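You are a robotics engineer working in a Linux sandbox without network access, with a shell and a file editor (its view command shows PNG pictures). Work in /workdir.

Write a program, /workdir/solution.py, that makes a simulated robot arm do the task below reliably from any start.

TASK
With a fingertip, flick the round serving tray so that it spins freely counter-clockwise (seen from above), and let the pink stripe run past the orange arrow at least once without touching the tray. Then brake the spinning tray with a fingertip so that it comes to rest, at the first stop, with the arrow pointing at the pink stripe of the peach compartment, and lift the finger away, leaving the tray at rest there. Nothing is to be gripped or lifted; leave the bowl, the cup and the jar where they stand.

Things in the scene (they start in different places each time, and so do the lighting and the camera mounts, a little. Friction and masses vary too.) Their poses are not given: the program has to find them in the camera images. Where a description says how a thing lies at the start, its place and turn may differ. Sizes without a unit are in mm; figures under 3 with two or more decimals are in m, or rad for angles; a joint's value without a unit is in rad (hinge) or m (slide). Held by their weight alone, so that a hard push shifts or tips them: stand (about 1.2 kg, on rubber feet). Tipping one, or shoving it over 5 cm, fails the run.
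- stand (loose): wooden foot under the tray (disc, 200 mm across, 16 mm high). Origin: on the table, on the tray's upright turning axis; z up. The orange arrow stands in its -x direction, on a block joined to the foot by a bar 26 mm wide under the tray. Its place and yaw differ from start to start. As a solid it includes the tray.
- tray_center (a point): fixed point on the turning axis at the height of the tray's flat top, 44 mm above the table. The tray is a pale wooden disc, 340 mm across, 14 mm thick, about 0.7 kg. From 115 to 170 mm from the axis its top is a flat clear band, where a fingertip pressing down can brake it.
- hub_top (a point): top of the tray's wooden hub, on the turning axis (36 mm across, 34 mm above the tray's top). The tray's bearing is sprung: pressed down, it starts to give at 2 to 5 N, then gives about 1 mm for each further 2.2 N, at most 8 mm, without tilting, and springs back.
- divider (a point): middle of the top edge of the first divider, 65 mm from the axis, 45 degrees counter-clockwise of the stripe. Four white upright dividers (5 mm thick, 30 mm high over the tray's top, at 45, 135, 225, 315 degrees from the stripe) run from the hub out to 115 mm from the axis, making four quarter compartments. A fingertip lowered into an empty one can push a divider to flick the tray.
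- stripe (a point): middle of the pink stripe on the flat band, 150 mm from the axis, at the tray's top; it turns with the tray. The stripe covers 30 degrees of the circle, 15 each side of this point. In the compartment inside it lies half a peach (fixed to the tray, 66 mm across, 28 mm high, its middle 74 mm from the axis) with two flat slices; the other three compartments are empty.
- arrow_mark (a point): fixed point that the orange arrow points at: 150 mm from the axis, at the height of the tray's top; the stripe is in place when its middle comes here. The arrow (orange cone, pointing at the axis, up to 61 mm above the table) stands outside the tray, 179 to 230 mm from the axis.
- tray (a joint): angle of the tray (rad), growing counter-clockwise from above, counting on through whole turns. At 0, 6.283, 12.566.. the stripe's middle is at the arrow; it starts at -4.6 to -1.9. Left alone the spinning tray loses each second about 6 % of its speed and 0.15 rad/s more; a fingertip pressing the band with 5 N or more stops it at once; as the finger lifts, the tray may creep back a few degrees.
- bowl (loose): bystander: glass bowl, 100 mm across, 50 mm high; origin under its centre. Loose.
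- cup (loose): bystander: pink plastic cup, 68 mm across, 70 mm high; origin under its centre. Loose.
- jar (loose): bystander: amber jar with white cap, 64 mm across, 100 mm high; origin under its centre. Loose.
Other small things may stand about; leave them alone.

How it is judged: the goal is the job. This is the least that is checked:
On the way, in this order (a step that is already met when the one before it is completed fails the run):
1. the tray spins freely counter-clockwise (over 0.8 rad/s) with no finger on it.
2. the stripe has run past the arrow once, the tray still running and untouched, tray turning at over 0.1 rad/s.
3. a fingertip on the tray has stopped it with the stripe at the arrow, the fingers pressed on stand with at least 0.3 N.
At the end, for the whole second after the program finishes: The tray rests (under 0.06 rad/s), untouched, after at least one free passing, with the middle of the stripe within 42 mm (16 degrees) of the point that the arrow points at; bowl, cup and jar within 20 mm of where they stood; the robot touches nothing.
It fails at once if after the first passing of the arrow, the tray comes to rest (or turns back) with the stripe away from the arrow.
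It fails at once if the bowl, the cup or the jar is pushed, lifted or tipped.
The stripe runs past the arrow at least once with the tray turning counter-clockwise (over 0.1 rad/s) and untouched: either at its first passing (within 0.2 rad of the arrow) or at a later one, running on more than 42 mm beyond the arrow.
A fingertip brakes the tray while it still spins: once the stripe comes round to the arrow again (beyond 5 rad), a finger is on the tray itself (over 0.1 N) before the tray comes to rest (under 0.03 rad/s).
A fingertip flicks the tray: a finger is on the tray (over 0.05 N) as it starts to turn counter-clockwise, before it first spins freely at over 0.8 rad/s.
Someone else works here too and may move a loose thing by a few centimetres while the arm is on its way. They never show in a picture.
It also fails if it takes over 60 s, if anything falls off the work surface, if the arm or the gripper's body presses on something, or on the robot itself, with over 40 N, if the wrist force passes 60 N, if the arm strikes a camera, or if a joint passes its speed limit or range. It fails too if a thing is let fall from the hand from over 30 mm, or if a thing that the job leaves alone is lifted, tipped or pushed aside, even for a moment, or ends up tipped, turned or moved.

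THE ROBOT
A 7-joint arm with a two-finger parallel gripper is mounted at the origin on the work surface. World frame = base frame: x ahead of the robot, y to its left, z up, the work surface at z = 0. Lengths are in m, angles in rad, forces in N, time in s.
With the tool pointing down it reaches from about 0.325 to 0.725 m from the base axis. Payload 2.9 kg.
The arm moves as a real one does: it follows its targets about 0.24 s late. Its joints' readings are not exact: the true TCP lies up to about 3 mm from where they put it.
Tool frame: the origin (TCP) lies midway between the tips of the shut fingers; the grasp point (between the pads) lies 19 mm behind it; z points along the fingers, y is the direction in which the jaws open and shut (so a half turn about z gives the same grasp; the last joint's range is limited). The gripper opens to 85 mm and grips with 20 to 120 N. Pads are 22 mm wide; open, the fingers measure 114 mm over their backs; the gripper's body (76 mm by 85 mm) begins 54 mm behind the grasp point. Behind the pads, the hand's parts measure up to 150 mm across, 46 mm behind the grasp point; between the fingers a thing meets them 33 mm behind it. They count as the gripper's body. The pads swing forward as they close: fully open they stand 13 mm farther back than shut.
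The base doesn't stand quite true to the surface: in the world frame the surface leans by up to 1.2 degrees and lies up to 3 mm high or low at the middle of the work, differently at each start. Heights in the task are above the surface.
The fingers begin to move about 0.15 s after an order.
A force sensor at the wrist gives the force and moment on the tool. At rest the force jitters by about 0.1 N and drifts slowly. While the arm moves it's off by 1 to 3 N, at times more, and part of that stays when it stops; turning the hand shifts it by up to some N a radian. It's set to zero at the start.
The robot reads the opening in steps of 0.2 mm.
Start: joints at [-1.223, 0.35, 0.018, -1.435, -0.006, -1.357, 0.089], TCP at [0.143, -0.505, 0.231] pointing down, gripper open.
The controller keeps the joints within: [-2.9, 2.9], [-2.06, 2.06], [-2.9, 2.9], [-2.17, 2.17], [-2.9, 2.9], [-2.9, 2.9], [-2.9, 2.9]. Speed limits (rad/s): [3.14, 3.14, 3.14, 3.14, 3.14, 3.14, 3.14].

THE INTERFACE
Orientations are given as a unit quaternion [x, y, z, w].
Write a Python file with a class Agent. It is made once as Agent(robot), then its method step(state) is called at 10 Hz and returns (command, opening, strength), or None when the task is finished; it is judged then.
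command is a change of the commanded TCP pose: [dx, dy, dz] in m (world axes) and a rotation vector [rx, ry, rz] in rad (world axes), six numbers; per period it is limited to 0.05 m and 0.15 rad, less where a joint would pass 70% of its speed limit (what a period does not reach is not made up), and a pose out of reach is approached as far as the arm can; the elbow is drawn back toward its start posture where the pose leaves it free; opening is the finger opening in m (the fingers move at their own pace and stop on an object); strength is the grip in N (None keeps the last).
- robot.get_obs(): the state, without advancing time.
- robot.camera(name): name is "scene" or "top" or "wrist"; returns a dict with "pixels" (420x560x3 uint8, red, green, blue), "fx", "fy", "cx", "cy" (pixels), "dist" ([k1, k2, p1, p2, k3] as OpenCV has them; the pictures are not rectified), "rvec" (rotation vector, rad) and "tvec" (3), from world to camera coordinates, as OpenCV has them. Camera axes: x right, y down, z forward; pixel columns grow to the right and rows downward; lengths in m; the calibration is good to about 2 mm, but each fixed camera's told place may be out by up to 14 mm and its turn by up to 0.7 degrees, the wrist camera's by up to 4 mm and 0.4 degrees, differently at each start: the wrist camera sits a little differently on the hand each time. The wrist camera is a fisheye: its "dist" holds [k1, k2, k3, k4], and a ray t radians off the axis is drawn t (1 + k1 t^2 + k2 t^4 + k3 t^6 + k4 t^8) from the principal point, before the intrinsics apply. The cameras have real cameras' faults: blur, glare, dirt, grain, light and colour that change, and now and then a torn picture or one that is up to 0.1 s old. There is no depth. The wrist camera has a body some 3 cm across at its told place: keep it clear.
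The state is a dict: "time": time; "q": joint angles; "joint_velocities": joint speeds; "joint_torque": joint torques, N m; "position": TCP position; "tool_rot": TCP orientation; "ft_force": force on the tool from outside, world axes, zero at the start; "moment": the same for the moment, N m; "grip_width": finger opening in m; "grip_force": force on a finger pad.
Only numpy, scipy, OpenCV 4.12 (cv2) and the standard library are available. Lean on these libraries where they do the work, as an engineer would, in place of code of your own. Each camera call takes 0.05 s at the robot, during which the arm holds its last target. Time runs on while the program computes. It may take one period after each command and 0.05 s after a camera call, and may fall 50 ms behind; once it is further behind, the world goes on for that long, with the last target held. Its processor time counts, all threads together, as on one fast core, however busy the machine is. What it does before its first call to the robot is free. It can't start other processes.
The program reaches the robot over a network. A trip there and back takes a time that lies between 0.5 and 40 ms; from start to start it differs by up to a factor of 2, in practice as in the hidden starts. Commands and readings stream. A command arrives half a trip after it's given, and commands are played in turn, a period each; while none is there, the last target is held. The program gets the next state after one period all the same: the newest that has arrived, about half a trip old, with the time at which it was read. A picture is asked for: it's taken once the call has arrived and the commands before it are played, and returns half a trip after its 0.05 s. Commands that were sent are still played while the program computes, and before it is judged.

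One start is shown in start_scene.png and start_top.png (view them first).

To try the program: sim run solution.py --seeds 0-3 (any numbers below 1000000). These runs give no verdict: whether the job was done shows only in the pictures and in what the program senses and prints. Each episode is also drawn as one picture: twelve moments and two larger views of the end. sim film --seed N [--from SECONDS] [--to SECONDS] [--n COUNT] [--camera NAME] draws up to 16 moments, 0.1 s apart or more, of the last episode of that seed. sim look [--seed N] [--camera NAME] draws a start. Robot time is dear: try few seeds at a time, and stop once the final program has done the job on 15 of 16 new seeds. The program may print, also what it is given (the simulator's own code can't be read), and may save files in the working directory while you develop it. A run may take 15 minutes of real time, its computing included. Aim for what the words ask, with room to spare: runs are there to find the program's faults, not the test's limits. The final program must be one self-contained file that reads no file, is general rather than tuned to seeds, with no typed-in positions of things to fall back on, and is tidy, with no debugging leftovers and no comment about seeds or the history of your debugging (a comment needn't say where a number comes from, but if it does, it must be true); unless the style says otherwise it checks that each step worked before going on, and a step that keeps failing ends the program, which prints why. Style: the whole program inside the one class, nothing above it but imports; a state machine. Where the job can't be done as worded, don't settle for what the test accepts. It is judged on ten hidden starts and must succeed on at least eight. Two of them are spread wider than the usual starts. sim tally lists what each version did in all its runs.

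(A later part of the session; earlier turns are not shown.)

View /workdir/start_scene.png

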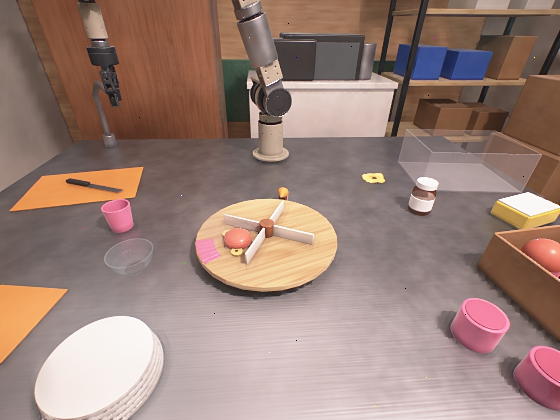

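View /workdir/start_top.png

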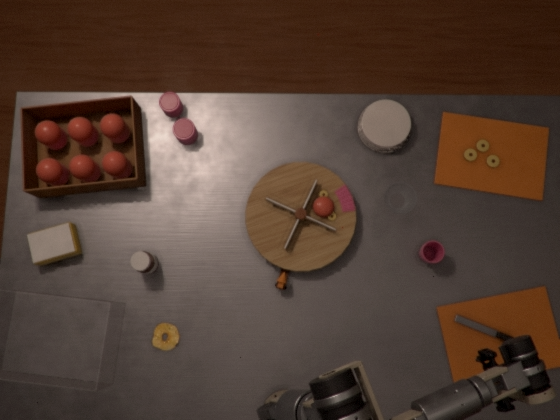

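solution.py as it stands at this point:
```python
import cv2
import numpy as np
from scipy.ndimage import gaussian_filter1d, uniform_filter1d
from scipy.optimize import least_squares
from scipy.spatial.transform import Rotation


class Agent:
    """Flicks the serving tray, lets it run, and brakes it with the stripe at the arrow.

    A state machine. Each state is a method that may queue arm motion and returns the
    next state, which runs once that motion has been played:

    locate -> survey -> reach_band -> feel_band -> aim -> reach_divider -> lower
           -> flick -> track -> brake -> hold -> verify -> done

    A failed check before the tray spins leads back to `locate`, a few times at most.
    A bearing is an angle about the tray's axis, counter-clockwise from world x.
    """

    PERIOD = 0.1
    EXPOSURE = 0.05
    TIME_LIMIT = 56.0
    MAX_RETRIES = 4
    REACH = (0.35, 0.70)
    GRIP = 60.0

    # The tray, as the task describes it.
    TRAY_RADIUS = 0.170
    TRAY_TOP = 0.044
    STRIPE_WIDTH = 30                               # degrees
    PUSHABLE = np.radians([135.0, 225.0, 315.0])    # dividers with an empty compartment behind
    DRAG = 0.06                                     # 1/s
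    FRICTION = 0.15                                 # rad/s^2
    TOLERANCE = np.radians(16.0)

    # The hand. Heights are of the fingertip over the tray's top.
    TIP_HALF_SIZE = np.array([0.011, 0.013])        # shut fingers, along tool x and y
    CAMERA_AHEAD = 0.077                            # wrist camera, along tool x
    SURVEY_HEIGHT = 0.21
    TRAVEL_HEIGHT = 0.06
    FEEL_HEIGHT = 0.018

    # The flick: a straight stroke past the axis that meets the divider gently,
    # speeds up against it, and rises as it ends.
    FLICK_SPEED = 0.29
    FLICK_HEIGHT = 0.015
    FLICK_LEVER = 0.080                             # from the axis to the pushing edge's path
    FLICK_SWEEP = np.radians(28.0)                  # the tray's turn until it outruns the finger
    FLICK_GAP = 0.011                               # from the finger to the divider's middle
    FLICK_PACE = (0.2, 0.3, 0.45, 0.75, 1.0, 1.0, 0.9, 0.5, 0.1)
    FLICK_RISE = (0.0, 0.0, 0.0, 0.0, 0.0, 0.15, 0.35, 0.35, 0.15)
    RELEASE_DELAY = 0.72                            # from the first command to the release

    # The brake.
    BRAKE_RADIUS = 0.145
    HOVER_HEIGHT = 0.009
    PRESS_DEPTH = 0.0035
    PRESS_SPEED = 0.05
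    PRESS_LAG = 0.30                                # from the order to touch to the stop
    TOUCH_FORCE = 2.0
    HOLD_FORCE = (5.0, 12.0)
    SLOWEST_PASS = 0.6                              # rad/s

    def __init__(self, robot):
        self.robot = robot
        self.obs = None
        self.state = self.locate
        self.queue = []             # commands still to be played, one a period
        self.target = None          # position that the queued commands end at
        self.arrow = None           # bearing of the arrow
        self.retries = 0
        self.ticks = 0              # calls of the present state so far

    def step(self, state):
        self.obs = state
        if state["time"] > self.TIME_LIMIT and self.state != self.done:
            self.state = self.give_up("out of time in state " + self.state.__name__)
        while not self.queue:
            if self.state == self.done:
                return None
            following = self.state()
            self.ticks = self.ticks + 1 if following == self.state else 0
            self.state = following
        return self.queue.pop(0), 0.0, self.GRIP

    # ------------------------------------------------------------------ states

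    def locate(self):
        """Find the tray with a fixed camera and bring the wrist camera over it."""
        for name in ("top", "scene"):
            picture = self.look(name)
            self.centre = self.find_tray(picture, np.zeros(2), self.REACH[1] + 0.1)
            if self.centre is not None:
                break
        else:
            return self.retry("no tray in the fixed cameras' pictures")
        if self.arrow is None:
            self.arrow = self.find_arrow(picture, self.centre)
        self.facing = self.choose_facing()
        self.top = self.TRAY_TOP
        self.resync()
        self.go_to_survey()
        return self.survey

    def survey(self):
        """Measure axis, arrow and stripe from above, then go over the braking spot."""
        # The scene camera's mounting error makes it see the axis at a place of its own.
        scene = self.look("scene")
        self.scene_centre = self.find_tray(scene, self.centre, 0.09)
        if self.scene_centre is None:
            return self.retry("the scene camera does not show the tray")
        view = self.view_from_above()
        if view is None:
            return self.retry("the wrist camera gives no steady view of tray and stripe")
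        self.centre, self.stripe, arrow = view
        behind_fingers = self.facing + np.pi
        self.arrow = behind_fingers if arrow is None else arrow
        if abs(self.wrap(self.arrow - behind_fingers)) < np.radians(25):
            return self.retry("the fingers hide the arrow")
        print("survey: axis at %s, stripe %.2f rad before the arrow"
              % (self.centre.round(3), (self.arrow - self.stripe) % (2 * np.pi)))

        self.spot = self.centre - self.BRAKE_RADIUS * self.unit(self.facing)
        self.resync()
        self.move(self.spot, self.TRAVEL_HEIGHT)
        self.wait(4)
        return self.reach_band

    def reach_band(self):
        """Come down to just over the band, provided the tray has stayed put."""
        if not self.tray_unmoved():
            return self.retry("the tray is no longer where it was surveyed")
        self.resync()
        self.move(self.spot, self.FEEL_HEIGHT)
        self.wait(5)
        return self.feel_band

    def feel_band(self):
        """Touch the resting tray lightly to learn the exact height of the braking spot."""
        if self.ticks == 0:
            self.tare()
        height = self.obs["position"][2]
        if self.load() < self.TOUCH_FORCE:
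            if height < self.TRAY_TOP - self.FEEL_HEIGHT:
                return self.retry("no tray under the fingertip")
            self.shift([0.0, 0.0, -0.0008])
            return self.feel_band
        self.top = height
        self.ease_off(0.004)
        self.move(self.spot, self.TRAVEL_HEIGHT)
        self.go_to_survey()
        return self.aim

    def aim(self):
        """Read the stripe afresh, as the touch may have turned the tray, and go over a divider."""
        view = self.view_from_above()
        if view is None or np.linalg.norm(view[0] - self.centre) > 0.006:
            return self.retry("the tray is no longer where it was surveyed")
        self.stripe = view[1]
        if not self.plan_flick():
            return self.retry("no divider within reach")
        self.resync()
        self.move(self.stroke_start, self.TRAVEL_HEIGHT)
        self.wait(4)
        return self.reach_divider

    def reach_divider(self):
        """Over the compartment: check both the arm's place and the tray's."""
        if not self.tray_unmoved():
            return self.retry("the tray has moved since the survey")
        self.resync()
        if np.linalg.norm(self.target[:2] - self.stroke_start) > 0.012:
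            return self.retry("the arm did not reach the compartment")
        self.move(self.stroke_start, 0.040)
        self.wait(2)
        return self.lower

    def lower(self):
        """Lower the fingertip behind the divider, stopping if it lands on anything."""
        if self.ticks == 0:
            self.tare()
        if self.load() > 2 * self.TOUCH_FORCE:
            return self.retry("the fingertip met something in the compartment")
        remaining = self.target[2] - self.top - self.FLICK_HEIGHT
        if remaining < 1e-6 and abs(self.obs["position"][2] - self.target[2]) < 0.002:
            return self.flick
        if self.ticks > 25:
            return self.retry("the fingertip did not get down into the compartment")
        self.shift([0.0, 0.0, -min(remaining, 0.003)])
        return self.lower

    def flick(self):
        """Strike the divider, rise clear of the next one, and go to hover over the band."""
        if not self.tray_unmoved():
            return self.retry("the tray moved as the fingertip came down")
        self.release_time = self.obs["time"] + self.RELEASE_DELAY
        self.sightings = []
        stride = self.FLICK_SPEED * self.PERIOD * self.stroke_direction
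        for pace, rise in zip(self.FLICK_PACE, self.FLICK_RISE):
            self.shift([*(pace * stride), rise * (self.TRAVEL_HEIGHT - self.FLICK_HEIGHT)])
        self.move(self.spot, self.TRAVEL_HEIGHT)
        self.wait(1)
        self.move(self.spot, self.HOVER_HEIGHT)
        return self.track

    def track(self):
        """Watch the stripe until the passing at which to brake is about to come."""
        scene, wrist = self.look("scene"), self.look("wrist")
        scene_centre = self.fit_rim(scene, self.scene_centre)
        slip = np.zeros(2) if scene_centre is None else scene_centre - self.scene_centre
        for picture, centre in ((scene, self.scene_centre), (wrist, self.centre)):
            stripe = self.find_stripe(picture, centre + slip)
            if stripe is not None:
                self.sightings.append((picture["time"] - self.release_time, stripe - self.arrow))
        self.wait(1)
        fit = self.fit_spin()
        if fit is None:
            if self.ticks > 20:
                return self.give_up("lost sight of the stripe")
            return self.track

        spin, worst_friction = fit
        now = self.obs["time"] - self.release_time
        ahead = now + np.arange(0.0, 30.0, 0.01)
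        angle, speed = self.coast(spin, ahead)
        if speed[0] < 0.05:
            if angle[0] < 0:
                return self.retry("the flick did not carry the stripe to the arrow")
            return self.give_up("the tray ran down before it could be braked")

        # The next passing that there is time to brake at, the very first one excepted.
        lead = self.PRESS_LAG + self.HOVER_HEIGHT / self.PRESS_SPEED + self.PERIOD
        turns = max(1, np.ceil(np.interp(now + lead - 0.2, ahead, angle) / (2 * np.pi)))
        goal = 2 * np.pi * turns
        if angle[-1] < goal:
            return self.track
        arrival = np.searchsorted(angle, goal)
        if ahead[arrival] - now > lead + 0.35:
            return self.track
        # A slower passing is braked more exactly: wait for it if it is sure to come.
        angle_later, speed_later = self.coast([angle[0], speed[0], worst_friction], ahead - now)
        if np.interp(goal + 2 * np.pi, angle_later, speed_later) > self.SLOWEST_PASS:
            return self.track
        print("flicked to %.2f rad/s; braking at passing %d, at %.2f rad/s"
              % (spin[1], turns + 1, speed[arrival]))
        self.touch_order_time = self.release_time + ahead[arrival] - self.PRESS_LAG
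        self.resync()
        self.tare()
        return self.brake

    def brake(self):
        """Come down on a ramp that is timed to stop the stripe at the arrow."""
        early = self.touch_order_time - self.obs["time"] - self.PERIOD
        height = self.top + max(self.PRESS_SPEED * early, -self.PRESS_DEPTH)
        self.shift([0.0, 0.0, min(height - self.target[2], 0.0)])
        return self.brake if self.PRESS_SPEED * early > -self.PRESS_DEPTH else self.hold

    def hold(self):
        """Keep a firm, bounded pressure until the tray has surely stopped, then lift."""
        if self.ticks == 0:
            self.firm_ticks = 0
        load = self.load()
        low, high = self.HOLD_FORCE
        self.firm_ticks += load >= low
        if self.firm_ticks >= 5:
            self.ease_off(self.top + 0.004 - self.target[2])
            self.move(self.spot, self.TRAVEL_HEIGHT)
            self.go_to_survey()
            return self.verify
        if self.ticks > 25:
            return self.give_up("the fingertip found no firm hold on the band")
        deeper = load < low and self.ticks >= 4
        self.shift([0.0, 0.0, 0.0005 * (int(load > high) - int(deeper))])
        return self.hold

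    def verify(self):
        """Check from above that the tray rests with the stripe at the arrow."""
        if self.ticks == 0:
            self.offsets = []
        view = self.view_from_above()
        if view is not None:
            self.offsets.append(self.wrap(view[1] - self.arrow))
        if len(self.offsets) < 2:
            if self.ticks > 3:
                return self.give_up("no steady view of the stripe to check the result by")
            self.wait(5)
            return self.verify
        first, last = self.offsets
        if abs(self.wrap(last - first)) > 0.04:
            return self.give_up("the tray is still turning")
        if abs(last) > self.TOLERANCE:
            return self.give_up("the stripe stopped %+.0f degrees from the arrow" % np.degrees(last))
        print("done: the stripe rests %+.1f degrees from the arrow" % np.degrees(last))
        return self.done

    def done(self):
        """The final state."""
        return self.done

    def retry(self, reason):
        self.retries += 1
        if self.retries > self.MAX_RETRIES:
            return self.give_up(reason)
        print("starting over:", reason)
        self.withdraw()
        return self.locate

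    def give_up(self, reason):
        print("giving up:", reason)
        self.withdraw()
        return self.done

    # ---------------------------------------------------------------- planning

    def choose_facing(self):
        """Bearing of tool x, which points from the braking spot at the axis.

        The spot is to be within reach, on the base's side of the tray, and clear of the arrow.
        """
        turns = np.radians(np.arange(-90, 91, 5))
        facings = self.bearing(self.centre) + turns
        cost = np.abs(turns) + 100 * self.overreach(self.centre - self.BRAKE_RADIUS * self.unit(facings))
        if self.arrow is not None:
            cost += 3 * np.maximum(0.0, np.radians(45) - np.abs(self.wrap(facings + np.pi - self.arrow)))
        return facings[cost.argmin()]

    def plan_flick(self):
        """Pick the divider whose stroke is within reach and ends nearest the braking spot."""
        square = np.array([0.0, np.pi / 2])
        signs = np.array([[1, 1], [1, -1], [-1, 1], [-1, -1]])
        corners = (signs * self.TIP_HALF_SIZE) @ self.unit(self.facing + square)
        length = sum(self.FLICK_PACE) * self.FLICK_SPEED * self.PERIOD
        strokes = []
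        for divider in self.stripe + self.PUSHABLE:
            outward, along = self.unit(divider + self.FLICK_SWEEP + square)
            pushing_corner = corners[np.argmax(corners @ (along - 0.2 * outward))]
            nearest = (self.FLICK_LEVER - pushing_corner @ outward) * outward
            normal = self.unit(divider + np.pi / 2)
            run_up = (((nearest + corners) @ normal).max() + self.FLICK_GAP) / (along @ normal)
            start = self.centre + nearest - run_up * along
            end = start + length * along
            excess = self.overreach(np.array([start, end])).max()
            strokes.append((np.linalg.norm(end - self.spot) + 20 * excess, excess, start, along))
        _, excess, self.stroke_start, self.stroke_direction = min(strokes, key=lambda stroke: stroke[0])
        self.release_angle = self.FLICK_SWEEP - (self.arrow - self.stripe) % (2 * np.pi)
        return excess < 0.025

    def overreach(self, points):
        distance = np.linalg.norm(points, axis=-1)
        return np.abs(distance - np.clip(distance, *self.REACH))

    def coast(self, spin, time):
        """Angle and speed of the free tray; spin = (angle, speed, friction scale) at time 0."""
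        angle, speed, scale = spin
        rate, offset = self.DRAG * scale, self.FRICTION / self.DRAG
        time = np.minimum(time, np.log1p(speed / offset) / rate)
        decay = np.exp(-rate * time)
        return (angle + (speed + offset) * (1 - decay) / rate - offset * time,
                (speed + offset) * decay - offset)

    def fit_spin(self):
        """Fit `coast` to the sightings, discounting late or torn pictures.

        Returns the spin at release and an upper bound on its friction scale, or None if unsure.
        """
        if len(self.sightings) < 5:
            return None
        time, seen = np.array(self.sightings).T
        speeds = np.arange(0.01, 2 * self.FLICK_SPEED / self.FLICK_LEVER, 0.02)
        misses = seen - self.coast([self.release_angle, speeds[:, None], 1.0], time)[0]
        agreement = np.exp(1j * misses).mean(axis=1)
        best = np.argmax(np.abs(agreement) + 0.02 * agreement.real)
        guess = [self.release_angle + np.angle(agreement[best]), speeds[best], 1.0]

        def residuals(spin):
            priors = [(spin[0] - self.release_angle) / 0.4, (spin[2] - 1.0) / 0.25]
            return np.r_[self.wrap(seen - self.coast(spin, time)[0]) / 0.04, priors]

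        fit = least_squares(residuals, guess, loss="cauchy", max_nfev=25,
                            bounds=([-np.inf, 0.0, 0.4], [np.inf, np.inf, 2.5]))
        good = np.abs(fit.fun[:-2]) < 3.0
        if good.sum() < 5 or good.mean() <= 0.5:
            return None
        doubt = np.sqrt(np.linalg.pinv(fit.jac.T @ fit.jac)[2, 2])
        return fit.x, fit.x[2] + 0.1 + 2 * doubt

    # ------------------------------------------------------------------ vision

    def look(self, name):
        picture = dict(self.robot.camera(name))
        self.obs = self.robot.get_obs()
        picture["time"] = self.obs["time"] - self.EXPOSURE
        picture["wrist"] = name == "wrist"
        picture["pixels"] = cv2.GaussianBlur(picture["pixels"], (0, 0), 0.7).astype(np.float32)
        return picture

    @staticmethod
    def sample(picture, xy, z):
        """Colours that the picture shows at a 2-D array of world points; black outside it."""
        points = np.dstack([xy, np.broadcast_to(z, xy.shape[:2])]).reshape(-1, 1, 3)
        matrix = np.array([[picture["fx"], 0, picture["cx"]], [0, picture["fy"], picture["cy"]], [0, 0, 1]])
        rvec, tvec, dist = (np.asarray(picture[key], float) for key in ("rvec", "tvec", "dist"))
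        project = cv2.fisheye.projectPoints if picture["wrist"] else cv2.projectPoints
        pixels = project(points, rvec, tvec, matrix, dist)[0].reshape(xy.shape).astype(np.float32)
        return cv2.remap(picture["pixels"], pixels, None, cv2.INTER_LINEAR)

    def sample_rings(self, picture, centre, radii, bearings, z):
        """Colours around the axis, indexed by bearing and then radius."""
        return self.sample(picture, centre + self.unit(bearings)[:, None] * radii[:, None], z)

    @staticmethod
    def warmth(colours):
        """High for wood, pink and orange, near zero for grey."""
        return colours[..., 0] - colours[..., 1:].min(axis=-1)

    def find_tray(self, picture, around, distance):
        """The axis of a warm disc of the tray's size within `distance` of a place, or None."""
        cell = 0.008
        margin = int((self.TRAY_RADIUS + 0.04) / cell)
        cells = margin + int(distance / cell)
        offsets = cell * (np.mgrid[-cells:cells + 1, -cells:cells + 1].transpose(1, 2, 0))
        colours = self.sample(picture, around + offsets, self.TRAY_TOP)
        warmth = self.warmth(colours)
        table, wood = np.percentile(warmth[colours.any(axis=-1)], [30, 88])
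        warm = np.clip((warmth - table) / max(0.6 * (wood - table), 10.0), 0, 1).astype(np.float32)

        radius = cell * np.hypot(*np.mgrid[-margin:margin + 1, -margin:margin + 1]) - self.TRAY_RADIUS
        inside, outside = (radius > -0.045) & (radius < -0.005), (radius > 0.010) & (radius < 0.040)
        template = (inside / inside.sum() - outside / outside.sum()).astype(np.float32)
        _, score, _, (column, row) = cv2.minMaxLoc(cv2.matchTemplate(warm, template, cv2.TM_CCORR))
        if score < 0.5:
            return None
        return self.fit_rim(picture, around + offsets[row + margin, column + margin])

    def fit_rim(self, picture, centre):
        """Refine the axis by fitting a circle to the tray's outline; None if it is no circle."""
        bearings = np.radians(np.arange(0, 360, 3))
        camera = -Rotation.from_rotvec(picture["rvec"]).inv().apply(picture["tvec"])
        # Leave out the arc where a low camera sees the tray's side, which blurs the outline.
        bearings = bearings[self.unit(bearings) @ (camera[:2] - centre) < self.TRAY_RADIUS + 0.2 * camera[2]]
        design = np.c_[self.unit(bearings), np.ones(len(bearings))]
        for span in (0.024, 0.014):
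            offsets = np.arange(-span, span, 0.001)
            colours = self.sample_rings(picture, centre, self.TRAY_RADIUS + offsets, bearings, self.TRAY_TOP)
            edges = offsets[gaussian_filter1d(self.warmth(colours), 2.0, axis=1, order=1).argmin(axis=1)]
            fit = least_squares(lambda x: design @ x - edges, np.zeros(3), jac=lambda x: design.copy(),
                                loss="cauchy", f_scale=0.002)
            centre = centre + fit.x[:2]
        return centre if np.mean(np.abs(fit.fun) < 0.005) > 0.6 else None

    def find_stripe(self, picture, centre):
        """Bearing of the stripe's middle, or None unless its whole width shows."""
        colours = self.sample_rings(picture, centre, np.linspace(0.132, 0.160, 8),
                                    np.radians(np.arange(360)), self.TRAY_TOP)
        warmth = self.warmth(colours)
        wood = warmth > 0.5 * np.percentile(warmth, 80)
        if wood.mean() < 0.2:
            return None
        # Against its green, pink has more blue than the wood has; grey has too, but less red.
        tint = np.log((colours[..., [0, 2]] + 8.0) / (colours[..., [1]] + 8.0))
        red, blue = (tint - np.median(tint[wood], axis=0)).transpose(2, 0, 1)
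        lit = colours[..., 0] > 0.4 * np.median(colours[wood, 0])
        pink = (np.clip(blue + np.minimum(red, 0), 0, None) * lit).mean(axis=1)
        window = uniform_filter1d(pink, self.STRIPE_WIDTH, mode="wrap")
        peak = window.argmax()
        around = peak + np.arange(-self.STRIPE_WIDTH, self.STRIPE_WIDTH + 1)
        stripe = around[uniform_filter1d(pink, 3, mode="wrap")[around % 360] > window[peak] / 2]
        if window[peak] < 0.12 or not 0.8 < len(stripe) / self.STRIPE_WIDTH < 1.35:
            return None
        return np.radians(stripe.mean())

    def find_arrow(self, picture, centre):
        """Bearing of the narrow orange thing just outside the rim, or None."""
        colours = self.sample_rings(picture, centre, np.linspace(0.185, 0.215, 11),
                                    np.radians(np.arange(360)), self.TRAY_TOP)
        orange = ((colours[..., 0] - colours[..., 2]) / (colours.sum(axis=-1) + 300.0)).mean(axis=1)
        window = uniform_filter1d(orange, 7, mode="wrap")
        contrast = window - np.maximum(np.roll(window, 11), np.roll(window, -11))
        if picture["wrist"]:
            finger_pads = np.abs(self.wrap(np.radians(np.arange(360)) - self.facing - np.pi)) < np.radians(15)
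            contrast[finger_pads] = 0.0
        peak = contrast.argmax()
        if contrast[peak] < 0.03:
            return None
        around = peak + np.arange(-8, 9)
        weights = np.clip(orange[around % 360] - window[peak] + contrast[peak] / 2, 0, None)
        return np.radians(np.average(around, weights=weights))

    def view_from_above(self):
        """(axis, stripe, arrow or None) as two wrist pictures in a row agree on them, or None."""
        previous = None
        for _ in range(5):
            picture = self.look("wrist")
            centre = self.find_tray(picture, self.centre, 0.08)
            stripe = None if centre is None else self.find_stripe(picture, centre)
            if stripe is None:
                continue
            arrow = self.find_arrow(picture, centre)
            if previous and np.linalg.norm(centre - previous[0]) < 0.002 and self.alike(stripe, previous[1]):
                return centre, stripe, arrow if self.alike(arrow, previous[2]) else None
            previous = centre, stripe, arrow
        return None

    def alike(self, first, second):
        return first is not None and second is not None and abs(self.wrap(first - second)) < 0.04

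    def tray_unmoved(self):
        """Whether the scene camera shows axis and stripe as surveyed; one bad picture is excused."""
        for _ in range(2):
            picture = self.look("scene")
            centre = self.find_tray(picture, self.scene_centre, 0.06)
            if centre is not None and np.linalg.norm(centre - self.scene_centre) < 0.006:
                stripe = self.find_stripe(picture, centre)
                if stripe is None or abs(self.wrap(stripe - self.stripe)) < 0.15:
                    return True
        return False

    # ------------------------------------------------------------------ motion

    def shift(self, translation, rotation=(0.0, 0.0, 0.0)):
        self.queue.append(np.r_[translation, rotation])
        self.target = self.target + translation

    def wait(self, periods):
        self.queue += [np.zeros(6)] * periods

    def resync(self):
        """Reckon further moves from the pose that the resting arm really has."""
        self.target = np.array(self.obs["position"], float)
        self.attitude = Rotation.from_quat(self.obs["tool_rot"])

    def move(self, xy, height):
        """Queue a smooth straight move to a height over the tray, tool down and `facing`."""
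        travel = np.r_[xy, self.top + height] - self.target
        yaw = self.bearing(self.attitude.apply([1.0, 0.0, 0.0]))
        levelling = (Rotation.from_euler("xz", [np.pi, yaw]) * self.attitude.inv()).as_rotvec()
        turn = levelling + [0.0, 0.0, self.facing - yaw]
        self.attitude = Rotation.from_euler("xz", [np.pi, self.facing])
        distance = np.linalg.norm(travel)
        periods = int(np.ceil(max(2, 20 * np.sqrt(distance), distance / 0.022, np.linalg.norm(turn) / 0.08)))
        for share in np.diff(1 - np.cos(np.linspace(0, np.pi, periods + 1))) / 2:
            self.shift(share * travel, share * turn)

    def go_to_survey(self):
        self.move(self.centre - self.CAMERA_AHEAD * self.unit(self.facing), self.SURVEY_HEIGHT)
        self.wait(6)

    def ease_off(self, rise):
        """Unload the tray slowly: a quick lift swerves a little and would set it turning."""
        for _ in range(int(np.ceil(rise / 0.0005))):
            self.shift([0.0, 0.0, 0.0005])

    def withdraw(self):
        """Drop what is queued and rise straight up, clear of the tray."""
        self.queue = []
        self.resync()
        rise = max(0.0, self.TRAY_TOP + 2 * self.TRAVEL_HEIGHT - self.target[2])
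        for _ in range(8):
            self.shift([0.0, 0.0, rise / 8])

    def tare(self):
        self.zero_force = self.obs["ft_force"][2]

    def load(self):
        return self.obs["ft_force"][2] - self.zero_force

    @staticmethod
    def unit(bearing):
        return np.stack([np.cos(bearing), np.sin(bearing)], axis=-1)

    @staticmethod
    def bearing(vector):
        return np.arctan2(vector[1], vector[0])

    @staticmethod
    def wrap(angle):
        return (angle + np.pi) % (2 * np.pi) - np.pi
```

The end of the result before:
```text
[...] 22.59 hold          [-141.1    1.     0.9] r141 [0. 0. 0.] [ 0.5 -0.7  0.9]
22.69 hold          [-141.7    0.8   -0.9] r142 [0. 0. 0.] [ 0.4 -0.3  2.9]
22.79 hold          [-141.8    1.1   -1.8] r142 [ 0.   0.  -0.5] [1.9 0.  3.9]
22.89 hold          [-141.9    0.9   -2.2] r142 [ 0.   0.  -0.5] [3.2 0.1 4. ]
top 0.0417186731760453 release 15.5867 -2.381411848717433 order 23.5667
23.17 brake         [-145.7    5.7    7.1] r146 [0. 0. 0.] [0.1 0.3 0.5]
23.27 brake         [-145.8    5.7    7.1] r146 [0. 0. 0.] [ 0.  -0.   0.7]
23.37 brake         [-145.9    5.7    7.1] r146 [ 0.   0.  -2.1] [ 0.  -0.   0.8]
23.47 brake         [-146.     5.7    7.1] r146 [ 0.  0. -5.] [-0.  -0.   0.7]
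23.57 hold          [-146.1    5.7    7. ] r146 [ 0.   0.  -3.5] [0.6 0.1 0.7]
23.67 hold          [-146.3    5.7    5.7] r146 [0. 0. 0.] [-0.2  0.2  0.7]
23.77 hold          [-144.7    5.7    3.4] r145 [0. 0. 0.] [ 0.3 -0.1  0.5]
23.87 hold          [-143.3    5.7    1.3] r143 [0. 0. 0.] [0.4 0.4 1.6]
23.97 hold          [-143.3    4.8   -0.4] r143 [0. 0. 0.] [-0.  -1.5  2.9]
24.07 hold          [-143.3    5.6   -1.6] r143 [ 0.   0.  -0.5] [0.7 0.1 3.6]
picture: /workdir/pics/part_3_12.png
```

```bash
cd /workdir; python3 - <<'E'
s=open('solution.py').read()
def rep(a,b):
    global s
    assert s.count(a)==1,a
    s=s.replace(a,b)
rep("FLICK_SPEED = 0.29","FLICK_SPEED = 0.305")
rep('''            self.tare()
        height = self.obs["position"][2]
        if self.load() < self.TOUCH_FORCE:
''','''            self.tare()
            self.touches = []
        height = self.obs["position"][2]
        self.touches = self.touches + [height] if self.load() > self.TOUCH_FORCE else []
        if len(self.touches) < 2:
''')
rep('''        self.top = height
        self.ease_off(0.004)
''','''        self.top = self.touches[0]
        if self.top > self.TRAY_TOP + 0.014:
            return self.retry("the fingertip met something above the band")
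        self.ease_off()
''')
rep("self.ease_off(self.top + 0.004 - self.target[2])","self.ease_off()")
rep("def ease_off(self, rise):","def ease_off(self):")
rep("range(int(np.ceil(rise / 0.0005)))","range(int((self.top + 0.004 - self.target[2]) / 0.0005))")
open('solution.py','w').write(s)
E
cat > dev/k.py <<'E'
import sys,numpy as np
sys.path.insert(0,'.')
from solution import Agent
rng=np.random.default_rng(0);a=Agent(None)
for D in (0.38,0.42,0.46,0.55,0.65,0.70,0.74):
    bad=0;mx=0;mn=9;rs=0;sp=[];arr=9
    for i in range(1500):
        a.centre=D*a.unit(rng.uniform(-.6,.6));a.arrow=rng.uniform(0,6.28);a.stripe=rng.uniform(0,6.28)
        a.facing=a.choose_facing();a.spot=a.centre-a.BRAKE_RADIUS*a.unit(a.facing);bad+=not a.plan_flick()
        e=a.stroke_start+a.stroke_direction*sum(a.FLICK_PACE)*a.FLICK_SPEED*.1
        n=[np.linalg.norm(x) for x in (a.stroke_start,e,a.spot)];mx=max(mx,*n);mn=min(mn,*n)
        sp.append([np.linalg.norm(a.stroke_start-a.centre),np.linalg.norm(e-a.centre)]);arr=min(arr,abs(a.wrap(a.facing+np.pi-a.arrow)))
    print(D,'unplannable',bad,'reach %.3f-%.3f'%(mn,mx),'start/end r',np.min(sp,0).round(3),np.max(sp,0).round(3),'arrow gap %.0f'%np.degrees(arr))
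E
python3 dev/k.py; cat solution.py
```

```text
0.38 unplannable 76 reach 0.309-0.501 start/end r [0.097 0.114] [0.125 0.123] arrow gap 45
0.42 unplannable 0 reach 0.340-0.544 start/end r [0.097 0.114] [0.125 0.123] arrow gap 45
0.46 unplannable 0 reach 0.342-0.585 start/end r [0.097 0.114] [0.125 0.123] arrow gap 43
0.55 unplannable 0 reach 0.405-0.674 start/end r [0.097 0.114] [0.125 0.123] arrow gap 43
0.65 unplannable 54 reach 0.505-0.737 start/end r [0.097 0.114] [0.125 0.123] arrow gap 43
0.7 unplannable 297 reach 0.555-0.788 start/end r [0.097 0.114] [0.125 0.123] arrow gap 43
0.74 unplannable 617 reach 0.595-0.827 start/end r [0.097 0.114] [0.125 0.123] arrow gap 43
import cv2
import numpy as np
from scipy.ndimage import gaussian_filter1d, uniform_filter1d
from scipy.optimize import least_squares
from scipy.spatial.transform import Rotation


class Agent:
    """Flicks the serving tray, lets it run, and brakes it with the stripe at the arrow.

    A state machine. Each state is a method that may queue arm motion and returns the
    next state, which runs once that motion has been played:

    locate -> survey -> reach_band -> feel_band -> aim -> reach_divider -> lower
           -> flick -> track -> brake -> hold -> verify -> done

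    A failed check before the tray spins leads back to `locate`, a few times at most.
    A bearing is an angle about the tray's axis, counter-clockwise from world x.
    """

    PERIOD = 0.1
    EXPOSURE = 0.05
    TIME_LIMIT = 56.0
    MAX_RETRIES = 4
    REACH = (0.35, 0.70)
    GRIP = 60.0

    # The tray, as the task describes it.
    TRAY_RADIUS = 0.170
    TRAY_TOP = 0.044
    STRIPE_WIDTH = 30                               # degrees
    PUSHABLE = np.radians([135.0, 225.0, 315.0])    # dividers with an empty compartment behind
    DRAG = 0.06                                     # 1/s
    FRICTION = 0.15                                 # rad/s^2
    TOLERANCE = np.radians(16.0)

    # The hand. Heights are of the fingertip over the tray's top.
    TIP_HALF_SIZE = np.array([0.011, 0.013])        # shut fingers, along tool x and y
    CAMERA_AHEAD = 0.077                            # wrist camera, along tool x
    SURVEY_HEIGHT = 0.21
    TRAVEL_HEIGHT = 0.06
    FEEL_HEIGHT = 0.018

    # The flick: a straight stroke past the axis that meets the divider gently,
    # speeds up against it, and rises as it ends.
    FLICK_SPEED = 0.305
    FLICK_HEIGHT = 0.015
    FLICK_LEVER = 0.080                             # from the axis to the pushing edge's path
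    FLICK_SWEEP = np.radians(28.0)                  # the tray's turn until it outruns the finger
    FLICK_GAP = 0.011                               # from the finger to the divider's middle
    FLICK_PACE = (0.2, 0.3, 0.45, 0.75, 1.0, 1.0, 0.9, 0.5, 0.1)
    FLICK_RISE = (0.0, 0.0, 0.0, 0.0, 0.0, 0.15, 0.35, 0.35, 0.15)
    RELEASE_DELAY = 0.72                            # from the first command to the release

    # The brake.
    BRAKE_RADIUS = 0.145
    HOVER_HEIGHT = 0.009
    PRESS_DEPTH = 0.0035
    PRESS_SPEED = 0.05
    PRESS_LAG = 0.30                                # from the order to touch to the stop
    TOUCH_FORCE = 2.0
    HOLD_FORCE = (5.0, 12.0)
    SLOWEST_PASS = 0.6                              # rad/s

    def __init__(self, robot):
        self.robot = robot
        self.obs = None
        self.state = self.locate
        self.queue = []             # commands still to be played, one a period
        self.target = None          # position that the queued commands end at
        self.arrow = None           # bearing of the arrow
        self.retries = 0
        self.ticks = 0              # calls of the present state so far

    def step(self, state):
        self.obs = state
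        if state["time"] > self.TIME_LIMIT and self.state != self.done:
            self.state = self.give_up("out of time in state " + self.state.__name__)
        while not self.queue:
            if self.state == self.done:
                return None
            following = self.state()
            self.ticks = self.ticks + 1 if following == self.state else 0
            self.state = following
        return self.queue.pop(0), 0.0, self.GRIP

    # ------------------------------------------------------------------ states

    def locate(self):
        """Find the tray with a fixed camera and bring the wrist camera over it."""
        for name in ("top", "scene"):
            picture = self.look(name)
            self.centre = self.find_tray(picture, np.zeros(2), self.REACH[1] + 0.1)
            if self.centre is not None:
                break
        else:
            return self.retry("no tray in the fixed cameras' pictures")
        if self.arrow is None:
            self.arrow = self.find_arrow(picture, self.centre)
        self.facing = self.choose_facing()
        self.top = self.TRAY_TOP
        self.resync()
        self.go_to_survey()
        return self.survey

    def survey(self):
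        """Measure axis, arrow and stripe from above, then go over the braking spot."""
        # The scene camera's mounting error makes it see the axis at a place of its own.
        scene = self.look("scene")
        self.scene_centre = self.find_tray(scene, self.centre, 0.09)
        if self.scene_centre is None:
            return self.retry("the scene camera does not show the tray")
        view = self.view_from_above()
        if view is None:
            return self.retry("the wrist camera gives no steady view of tray and stripe")
        self.centre, self.stripe, arrow = view
        behind_fingers = self.facing + np.pi
        self.arrow = behind_fingers if arrow is None else arrow
        if abs(self.wrap(self.arrow - behind_fingers)) < np.radians(25):
            return self.retry("the fingers hide the arrow")
        print("survey: axis at %s, stripe %.2f rad before the arrow"
              % (self.centre.round(3), (self.arrow - self.stripe) % (2 * np.pi)))

        self.spot = self.centre - self.BRAKE_RADIUS * self.unit(self.facing)
        self.resync()
        self.move(self.spot, self.TRAVEL_HEIGHT)
        self.wait(4)
        return self.reach_band

    def reach_band(self):
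        """Come down to just over the band, provided the tray has stayed put."""
        if not self.tray_unmoved():
            return self.retry("the tray is no longer where it was surveyed")
        self.resync()
        self.move(self.spot, self.FEEL_HEIGHT)
        self.wait(5)
        return self.feel_band

    def feel_band(self):
        """Touch the resting tray lightly to learn the exact height of the braking spot."""
        if self.ticks == 0:
            self.tare()
            self.touches = []
        height = self.obs["position"][2]
        self.touches = self.touches + [height] if self.load() > self.TOUCH_FORCE else []
        if len(self.touches) < 2:
            if height < self.TRAY_TOP - self.FEEL_HEIGHT:
                return self.retry("no tray under the fingertip")
            self.shift([0.0, 0.0, -0.0008])
            return self.feel_band
        self.top = self.touches[0]
        if self.top > self.TRAY_TOP + 0.014:
            return self.retry("the fingertip met something above the band")
        self.ease_off()
        self.move(self.spot, self.TRAVEL_HEIGHT)
        self.go_to_survey()
        return self.aim

    def aim(self):
        """Read the stripe afresh, as the touch may have turned the tray, and go over a divider."""
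        view = self.view_from_above()
        if view is None or np.linalg.norm(view[0] - self.centre) > 0.006:
            return self.retry("the tray is no longer where it was surveyed")
        self.stripe = view[1]
        if not self.plan_flick():
            return self.retry("no divider within reach")
        self.resync()
        self.move(self.stroke_start, self.TRAVEL_HEIGHT)
        self.wait(4)
        return self.reach_divider

    def reach_divider(self):
        """Over the compartment: check both the arm's place and the tray's."""
        if not self.tray_unmoved():
            return self.retry("the tray has moved since the survey")
        self.resync()
        if np.linalg.norm(self.target[:2] - self.stroke_start) > 0.012:
            return self.retry("the arm did not reach the compartment")
        self.move(self.stroke_start, 0.040)
        self.wait(2)
        return self.lower

    def lower(self):
        """Lower the fingertip behind the divider, stopping if it lands on anything."""
        if self.ticks == 0:
            self.tare()
        if self.load() > 2 * self.TOUCH_FORCE:
            return self.retry("the fingertip met something in the compartment")
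        remaining = self.target[2] - self.top - self.FLICK_HEIGHT
        if remaining < 1e-6 and abs(self.obs["position"][2] - self.target[2]) < 0.002:
            return self.flick
        if self.ticks > 25:
            return self.retry("the fingertip did not get down into the compartment")
        self.shift([0.0, 0.0, -min(remaining, 0.003)])
        return self.lower

    def flick(self):
        """Strike the divider, rise clear of the next one, and go to hover over the band."""
        if not self.tray_unmoved():
            return self.retry("the tray moved as the fingertip came down")
        self.release_time = self.obs["time"] + self.RELEASE_DELAY
        self.sightings = []
        stride = self.FLICK_SPEED * self.PERIOD * self.stroke_direction
        for pace, rise in zip(self.FLICK_PACE, self.FLICK_RISE):
            self.shift([*(pace * stride), rise * (self.TRAVEL_HEIGHT - self.FLICK_HEIGHT)])
        self.move(self.spot, self.TRAVEL_HEIGHT)
        self.wait(1)
        self.move(self.spot, self.HOVER_HEIGHT)
        return self.track

    def track(self):
        """Watch the stripe until the passing at which to brake is about to come."""
        scene, wrist = self.look("scene"), self.look("wrist")
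        scene_centre = self.fit_rim(scene, self.scene_centre)
        slip = np.zeros(2) if scene_centre is None else scene_centre - self.scene_centre
        for picture, centre in ((scene, self.scene_centre), (wrist, self.centre)):
            stripe = self.find_stripe(picture, centre + slip)
            if stripe is not None:
                self.sightings.append((picture["time"] - self.release_time, stripe - self.arrow))
        self.wait(1)
        fit = self.fit_spin()
        if fit is None:
            if self.ticks > 20:
                return self.give_up("lost sight of the stripe")
            return self.track

        spin, worst_friction = fit
        now = self.obs["time"] - self.release_time
        ahead = now + np.arange(0.0, 30.0, 0.01)
        angle, speed = self.coast(spin, ahead)
        if speed[0] < 0.05:
            if angle[0] < 0:
                return self.retry("the flick did not carry the stripe to the arrow")
            return self.give_up("the tray ran down before it could be braked")

        # The next passing that there is time to brake at, the very first one excepted.
        lead = self.PRESS_LAG + self.HOVER_HEIGHT / self.PRESS_SPEED + self.PERIOD
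        turns = max(1, np.ceil(np.interp(now + lead - 0.2, ahead, angle) / (2 * np.pi)))
        goal = 2 * np.pi * turns
        if angle[-1] < goal:
            return self.track
        arrival = np.searchsorted(angle, goal)
        if ahead[arrival] - now > lead + 0.35:
            return self.track
        # A slower passing is braked more exactly: wait for it if it is sure to come.
        angle_later, speed_later = self.coast([angle[0], speed[0], worst_friction], ahead - now)
        if np.interp(goal + 2 * np.pi, angle_later, speed_later) > self.SLOWEST_PASS:
            return self.track
        print("flicked to %.2f rad/s; braking at passing %d, at %.2f rad/s"
              % (spin[1], turns + 1, speed[arrival]))
        self.touch_order_time = self.release_time + ahead[arrival] - self.PRESS_LAG
        self.resync()
        self.tare()
        return self.brake

    def brake(self):
        """Come down on a ramp that is timed to stop the stripe at the arrow."""
        early = self.touch_order_time - self.obs["time"] - self.PERIOD
        height = self.top + max(self.PRESS_SPEED * early, -self.PRESS_DEPTH)
        self.shift([0.0, 0.0, min(height - self.target[2], 0.0)])
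        return self.brake if self.PRESS_SPEED * early > -self.PRESS_DEPTH else self.hold

    def hold(self):
        """Keep a firm, bounded pressure until the tray has surely stopped, then lift."""
        if self.ticks == 0:
            self.firm_ticks = 0
        load = self.load()
        low, high = self.HOLD_FORCE
        self.firm_ticks += load >= low
        if self.firm_ticks >= 5:
            self.ease_off()
            self.move(self.spot, self.TRAVEL_HEIGHT)
            self.go_to_survey()
            return self.verify
        if self.ticks > 25:
            return self.give_up("the fingertip found no firm hold on the band")
        deeper = load < low and self.ticks >= 4
        self.shift([0.0, 0.0, 0.0005 * (int(load > high) - int(deeper))])
        return self.hold

    def verify(self):
        """Check from above that the tray rests with the stripe at the arrow."""
        if self.ticks == 0:
            self.offsets = []
        view = self.view_from_above()
        if view is not None:
            self.offsets.append(self.wrap(view[1] - self.arrow))
        if len(self.offsets) < 2:
            if self.ticks > 3:
                return self.give_up("no steady view of the stripe to check the result by")
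            self.wait(5)
            return self.verify
        first, last = self.offsets
        if abs(self.wrap(last - first)) > 0.04:
            return self.give_up("the tray is still turning")
        if abs(last) > self.TOLERANCE:
            return self.give_up("the stripe stopped %+.0f degrees from the arrow" % np.degrees(last))
        print("done: the stripe rests %+.1f degrees from the arrow" % np.degrees(last))
        return self.done

    def done(self):
        """The final state."""
        return self.done

    def retry(self, reason):
        self.retries += 1
        if self.retries > self.MAX_RETRIES:
            return self.give_up(reason)
        print("starting over:", reason)
        self.withdraw()
        return self.locate

    def give_up(self, reason):
        print("giving up:", reason)
        self.withdraw()
        return self.done

    # ---------------------------------------------------------------- planning

    def choose_facing(self):
        """Bearing of tool x, which points from the braking spot at the axis.

        The spot is to be within reach, on the base's side of the tray, and clear of the arrow.
        """
        turns = np.radians(np.arange(-90, 91, 5))
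        facings = self.bearing(self.centre) + turns
        cost = np.abs(turns) + 100 * self.overreach(self.centre - self.BRAKE_RADIUS * self.unit(facings))
        if self.arrow is not None:
            cost += 3 * np.maximum(0.0, np.radians(45) - np.abs(self.wrap(facings + np.pi - self.arrow)))
        return facings[cost.argmin()]

    def plan_flick(self):
        """Pick the divider whose stroke is within reach and ends nearest the braking spot."""
        square = np.array([0.0, np.pi / 2])
        signs = np.array([[1, 1], [1, -1], [-1, 1], [-1, -1]])
        corners = (signs * self.TIP_HALF_SIZE) @ self.unit(self.facing + square)
        length = sum(self.FLICK_PACE) * self.FLICK_SPEED * self.PERIOD
        strokes = []
        for divider in self.stripe + self.PUSHABLE:
            outward, along = self.unit(divider + self.FLICK_SWEEP + square)
            pushing_corner = corners[np.argmax(corners @ (along - 0.2 * outward))]
            nearest = (self.FLICK_LEVER - pushing_corner @ outward) * outward
            normal = self.unit(divider + np.pi / 2)
            run_up = (((nearest + corners) @ normal).max() + self.FLICK_GAP) / (along @ normal)
            start = self.centre + nearest - run_up * along
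            end = start + length * along
            excess = self.overreach(np.array([start, end])).max()
            strokes.append((np.linalg.norm(end - self.spot) + 20 * excess, excess, start, along))
        _, excess, self.stroke_start, self.stroke_direction = min(strokes, key=lambda stroke: stroke[0])
        self.release_angle = self.FLICK_SWEEP - (self.arrow - self.stripe) % (2 * np.pi)
        return excess < 0.025

    def overreach(self, points):
        distance = np.linalg.norm(points, axis=-1)
        return np.abs(distance - np.clip(distance, *self.REACH))

    def coast(self, spin, time):
        """Angle and speed of the free tray; spin = (angle, speed, friction scale) at time 0."""
        angle, speed, scale = spin
        rate, offset = self.DRAG * scale, self.FRICTION / self.DRAG
        time = np.minimum(time, np.log1p(speed / offset) / rate)
        decay = np.exp(-rate * time)
        return (angle + (speed + offset) * (1 - decay) / rate - offset * time,
                (speed + offset) * decay - offset)

    def fit_spin(self):
        """Fit `coast` to the sightings, discounting late or torn pictures.

        Returns the spin at release and an upper bound on its friction scale, or None if unsure.
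        """
        if len(self.sightings) < 5:
            return None
        time, seen = np.array(self.sightings).T
        speeds = np.arange(0.01, 2 * self.FLICK_SPEED / self.FLICK_LEVER, 0.02)
        misses = seen - self.coast([self.release_angle, speeds[:, None], 1.0], time)[0]
        agreement = np.exp(1j * misses).mean(axis=1)
        best = np.argmax(np.abs(agreement) + 0.02 * agreement.real)
        guess = [self.release_angle + np.angle(agreement[best]), speeds[best], 1.0]

        def residuals(spin):
            priors = [(spin[0] - self.release_angle) / 0.4, (spin[2] - 1.0) / 0.25]
            return np.r_[self.wrap(seen - self.coast(spin, time)[0]) / 0.04, priors]

        fit = least_squares(residuals, guess, loss="cauchy", max_nfev=25,
                            bounds=([-np.inf, 0.0, 0.4], [np.inf, np.inf, 2.5]))
        good = np.abs(fit.fun[:-2]) < 3.0
        if good.sum() < 5 or good.mean() <= 0.5:
            return None
        doubt = np.sqrt(np.linalg.pinv(fit.jac.T @ fit.jac)[2, 2])
        return fit.x, fit.x[2] + 0.1 + 2 * doubt

    # ------------------------------------------------------------------ vision

    def look(self, name):
        picture = dict(self.robot.camera(name))
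        self.obs = self.robot.get_obs()
        picture["time"] = self.obs["time"] - self.EXPOSURE
        picture["wrist"] = name == "wrist"
        picture["pixels"] = cv2.GaussianBlur(picture["pixels"], (0, 0), 0.7).astype(np.float32)
        return picture

    @staticmethod
    def sample(picture, xy, z):
        """Colours that the picture shows at a 2-D array of world points; black outside it."""
        points = np.dstack([xy, np.broadcast_to(z, xy.shape[:2])]).reshape(-1, 1, 3)
        matrix = np.array([[picture["fx"], 0, picture["cx"]], [0, picture["fy"], picture["cy"]], [0, 0, 1]])
        rvec, tvec, dist = (np.asarray(picture[key], float) for key in ("rvec", "tvec", "dist"))
        project = cv2.fisheye.projectPoints if picture["wrist"] else cv2.projectPoints
        pixels = project(points, rvec, tvec, matrix, dist)[0].reshape(xy.shape).astype(np.float32)
        return cv2.remap(picture["pixels"], pixels, None, cv2.INTER_LINEAR)

    def sample_rings(self, picture, centre, radii, bearings, z):
        """Colours around the axis, indexed by bearing and then radius."""
        return self.sample(picture, centre + self.unit(bearings)[:, None] * radii[:, None], z)

    @staticmethod
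    def warmth(colours):
        """High for wood, pink and orange, near zero for grey."""
        return colours[..., 0] - colours[..., 1:].min(axis=-1)

    def find_tray(self, picture, around, distance):
        """The axis of a warm disc of the tray's size within `distance` of a place, or None."""
        cell = 0.008
        margin = int((self.TRAY_RADIUS + 0.04) / cell)
        cells = margin + int(distance / cell)
        offsets = cell * (np.mgrid[-cells:cells + 1, -cells:cells + 1].transpose(1, 2, 0))
        colours = self.sample(picture, around + offsets, self.TRAY_TOP)
        warmth = self.warmth(colours)
        table, wood = np.percentile(warmth[colours.any(axis=-1)], [30, 88])
        warm = np.clip((warmth - table) / max(0.6 * (wood - table), 10.0), 0, 1).astype(np.float32)

        radius = cell * np.hypot(*np.mgrid[-margin:margin + 1, -margin:margin + 1]) - self.TRAY_RADIUS
        inside, outside = (radius > -0.045) & (radius < -0.005), (radius > 0.010) & (radius < 0.040)
        template = (inside / inside.sum() - outside / outside.sum()).astype(np.float32)
        _, score, _, (column, row) = cv2.minMaxLoc(cv2.matchTemplate(warm, template, cv2.TM_CCORR))
        if score < 0.5:
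            return None
        return self.fit_rim(picture, around + offsets[row + margin, column + margin])

    def fit_rim(self, picture, centre):
        """Refine the axis by fitting a circle to the tray's outline; None if it is no circle."""
        bearings = np.radians(np.arange(0, 360, 3))
        camera = -Rotation.from_rotvec(picture["rvec"]).inv().apply(picture["tvec"])
        # Leave out the arc where a low camera sees the tray's side, which blurs the outline.
        bearings = bearings[self.unit(bearings) @ (camera[:2] - centre) < self.TRAY_RADIUS + 0.2 * camera[2]]
        design = np.c_[self.unit(bearings), np.ones(len(bearings))]
        for span in (0.024, 0.014):
            offsets = np.arange(-span, span, 0.001)
            colours = self.sample_rings(picture, centre, self.TRAY_RADIUS + offsets, bearings, self.TRAY_TOP)
            edges = offsets[gaussian_filter1d(self.warmth(colours), 2.0, axis=1, order=1).argmin(axis=1)]
            fit = least_squares(lambda x: design @ x - edges, np.zeros(3), jac=lambda x: design.copy(),
                                loss="cauchy", f_scale=0.002)
            centre = centre + fit.x[:2]
        return centre if np.mean(np.abs(fit.fun) < 0.005) > 0.6 else None

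    def find_stripe(self, picture, centre):
        """Bearing of the stripe's middle, or None unless its whole width shows."""
        colours = self.sample_rings(picture, centre, np.linspace(0.132, 0.160, 8),
                                    np.radians(np.arange(360)), self.TRAY_TOP)
        warmth = self.warmth(colours)
        wood = warmth > 0.5 * np.percentile(warmth, 80)
        if wood.mean() < 0.2:
            return None
        # Against its green, pink has more blue than the wood has; grey has too, but less red.
        tint = np.log((colours[..., [0, 2]] + 8.0) / (colours[..., [1]] + 8.0))
        red, blue = (tint - np.median(tint[wood], axis=0)).transpose(2, 0, 1)
        lit = colours[..., 0] > 0.4 * np.median(colours[wood, 0])
        pink = (np.clip(blue + np.minimum(red, 0), 0, None) * lit).mean(axis=1)
        window = uniform_filter1d(pink, self.STRIPE_WIDTH, mode="wrap")
        peak = window.argmax()
        around = peak + np.arange(-self.STRIPE_WIDTH, self.STRIPE_WIDTH + 1)
        stripe = around[uniform_filter1d(pink, 3, mode="wrap")[around % 360] > window[peak] / 2]
        if window[peak] < 0.12 or not 0.8 < len(stripe) / self.STRIPE_WIDTH < 1.35:
            return None
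        return np.radians(stripe.mean())

    def find_arrow(self, picture, centre):
        """Bearing of the narrow orange thing just outside the rim, or None."""
        colours = self.sample_rings(picture, centre, np.linspace(0.185, 0.215, 11),
                                    np.radians(np.arange(360)), self.TRAY_TOP)
        orange = ((colours[..., 0] - colours[..., 2]) / (colours.sum(axis=-1) + 300.0)).mean(axis=1)
        window = uniform_filter1d(orange, 7, mode="wrap")
        contrast = window - np.maximum(np.roll(window, 11), np.roll(window, -11))
        if picture["wrist"]:
            finger_pads = np.abs(self.wrap(np.radians(np.arange(360)) - self.facing - np.pi)) < np.radians(15)
            contrast[finger_pads] = 0.0
        peak = contrast.argmax()
        if contrast[peak] < 0.03:
            return None
        around = peak + np.arange(-8, 9)
        weights = np.clip(orange[around % 360] - window[peak] + contrast[peak] / 2, 0, None)
        return np.radians(np.average(around, weights=weights))

    def view_from_above(self):
        """(axis, stripe, arrow or None) as two wrist pictures in a row agree on them, or None."""
        previous = None
        for _ in range(5):
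            picture = self.look("wrist")
            centre = self.find_tray(picture, self.centre, 0.08)
            stripe = None if centre is None else self.find_stripe(picture, centre)
            if stripe is None:
                continue
            arrow = self.find_arrow(picture, centre)
            if previous and np.linalg.norm(centre - previous[0]) < 0.002 and self.alike(stripe, previous[1]):
                return centre, stripe, arrow if self.alike(arrow, previous[2]) else None
            previous = centre, stripe, arrow
        return None

    def alike(self, first, second):
        return first is not None and second is not None and abs(self.wrap(first - second)) < 0.04

    def tray_unmoved(self):
        """Whether the scene camera shows axis and stripe as surveyed; one bad picture is excused."""
        for _ in range(2):
            picture = self.look("scene")
            centre = self.find_tray(picture, self.scene_centre, 0.06)
            if centre is not None and np.linalg.norm(centre - self.scene_centre) < 0.006:
                stripe = self.find_stripe(picture, centre)
                if stripe is None or abs(self.wrap(stripe - self.stripe)) < 0.15:
                    return True
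        return False

    # ------------------------------------------------------------------ motion

    def shift(self, translation, rotation=(0.0, 0.0, 0.0)):
        self.queue.append(np.r_[translation, rotation])
        self.target = self.target + translation

    def wait(self, periods):
        self.queue += [np.zeros(6)] * periods

    def resync(self):
        """Reckon further moves from the pose that the resting arm really has."""
        self.target = np.array(self.obs["position"], float)
        self.attitude = Rotation.from_quat(self.obs["tool_rot"])

    def move(self, xy, height):
        """Queue a smooth straight move to a height over the tray, tool down and `facing`."""
        travel = np.r_[xy, self.top + height] - self.target
        yaw = self.bearing(self.attitude.apply([1.0, 0.0, 0.0]))
        levelling = (Rotation.from_euler("xz", [np.pi, yaw]) * self.attitude.inv()).as_rotvec()
        turn = levelling + [0.0, 0.0, self.facing - yaw]
        self.attitude = Rotation.from_euler("xz", [np.pi, self.facing])
        distance = np.linalg.norm(travel)
        periods = int(np.ceil(max(2, 20 * np.sqrt(distance), distance / 0.022, np.linalg.norm(turn) / 0.08)))
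        for share in np.diff(1 - np.cos(np.linspace(0, np.pi, periods + 1))) / 2:
            self.shift(share * travel, share * turn)

    def go_to_survey(self):
        self.move(self.centre - self.CAMERA_AHEAD * self.unit(self.facing), self.SURVEY_HEIGHT)
        self.wait(6)

    def ease_off(self):
        """Unload the tray slowly: a quick lift swerves a little and would set it turning."""
        for _ in range(int((self.top + 0.004 - self.target[2]) / 0.0005)):
            self.shift([0.0, 0.0, 0.0005])

    def withdraw(self):
        """Drop what is queued and rise straight up, clear of the tray."""
        self.queue = []
        self.resync()
        rise = max(0.0, self.TRAY_TOP + 2 * self.TRAVEL_HEIGHT - self.target[2])
        for _ in range(8):
            self.shift([0.0, 0.0, rise / 8])

    def tare(self):
        self.zero_force = self.obs["ft_force"][2]

    def load(self):
        return self.obs["ft_force"][2] - self.zero_force

    @staticmethod
    def unit(bearing):
        return np.stack([np.cos(bearing), np.sin(bearing)], axis=-1)

    @staticmethod
    def bearing(vector):
        return np.arctan2(vector[1], vector[0])

    @staticmethod
    def wrap(angle):
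        return (angle + np.pi) % (2 * np.pi) - np.pi
```

```bash
cd /workdir; cat > dev/f.py <<'E'
import pickle,glob,numpy as np
from scipy.optimize import least_squares
np.set_printoptions(precision=4,suppress=True)
Q=[];P=[]
for f in glob.glob('dev/run_*.pkl'):
    for l in pickle.load(open(f,'rb'))['L'][40:]: Q.append(l[0]['q']);P.append(l[0]['position'])
Q=np.array(Q);P=np.array(P);r=np.hypot(P[:,0],P[:,1]);m=(np.abs(Q[:,2])<0.35)
k=r.argmax();print('farthest',r[k],P[k],Q[k]);k=r.argmin();print('nearest',r[k],P[k],Q[k])
def fk(x,q2,q4): return x[0]*np.sin(q2)+x[1]*np.sin(q2-q4)+x[3], x[2]+x[0]*np.cos(q2)+x[1]*np.cos(q2-q4)
f=least_squares(lambda x:np.r_[fk(x,Q[m,1],Q[m,3])[0]-r[m],fk(x,Q[m,1],Q[m,3])[1]-P[m,2]],[.4,.4,0,0],loss='soft_l1',f_scale=.003)
print(f.x,np.std(f.fun));L1,L2,h,o=f.x
for z in (.06,.11,.255):
    for q4 in (0,.4,.6,2.17): print(z,q4,round(o+np.sqrt(L1**2+L2**2+2*L1*L2*np.cos(q4)-(z-h)**2),3),end=' | ')
    print()
E
python3 dev/f.py
```

```text
farthest 0.6749655365372523 [0.6616 0.1334 0.0935] [ 0.2197  0.7887  0.0871 -1.0924 -0.065  -1.262   0.3915]
nearest 0.3445423895009719 [ 0.3331 -0.088   0.1139] [-0.1709  0.0612  0.0444 -2.1304 -0.0055 -0.9529  0.1345]
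[ 0.4355  0.3859 -0.095  -0.0043] 0.004372444808276495
0.06 0 0.802 | 0.06 0.4 0.786 | 0.06 0.6 0.765 | 0.06 2.17 0.349 | 
0.11 0 0.791 | 0.11 0.4 0.774 | 0.11 0.6 0.753 | 0.11 2.17 0.323 | 
0.255 0 0.739 | 0.255 0.4 0.721 | 0.255 0.6 0.698 | 0.255 2.17 0.159 |
```

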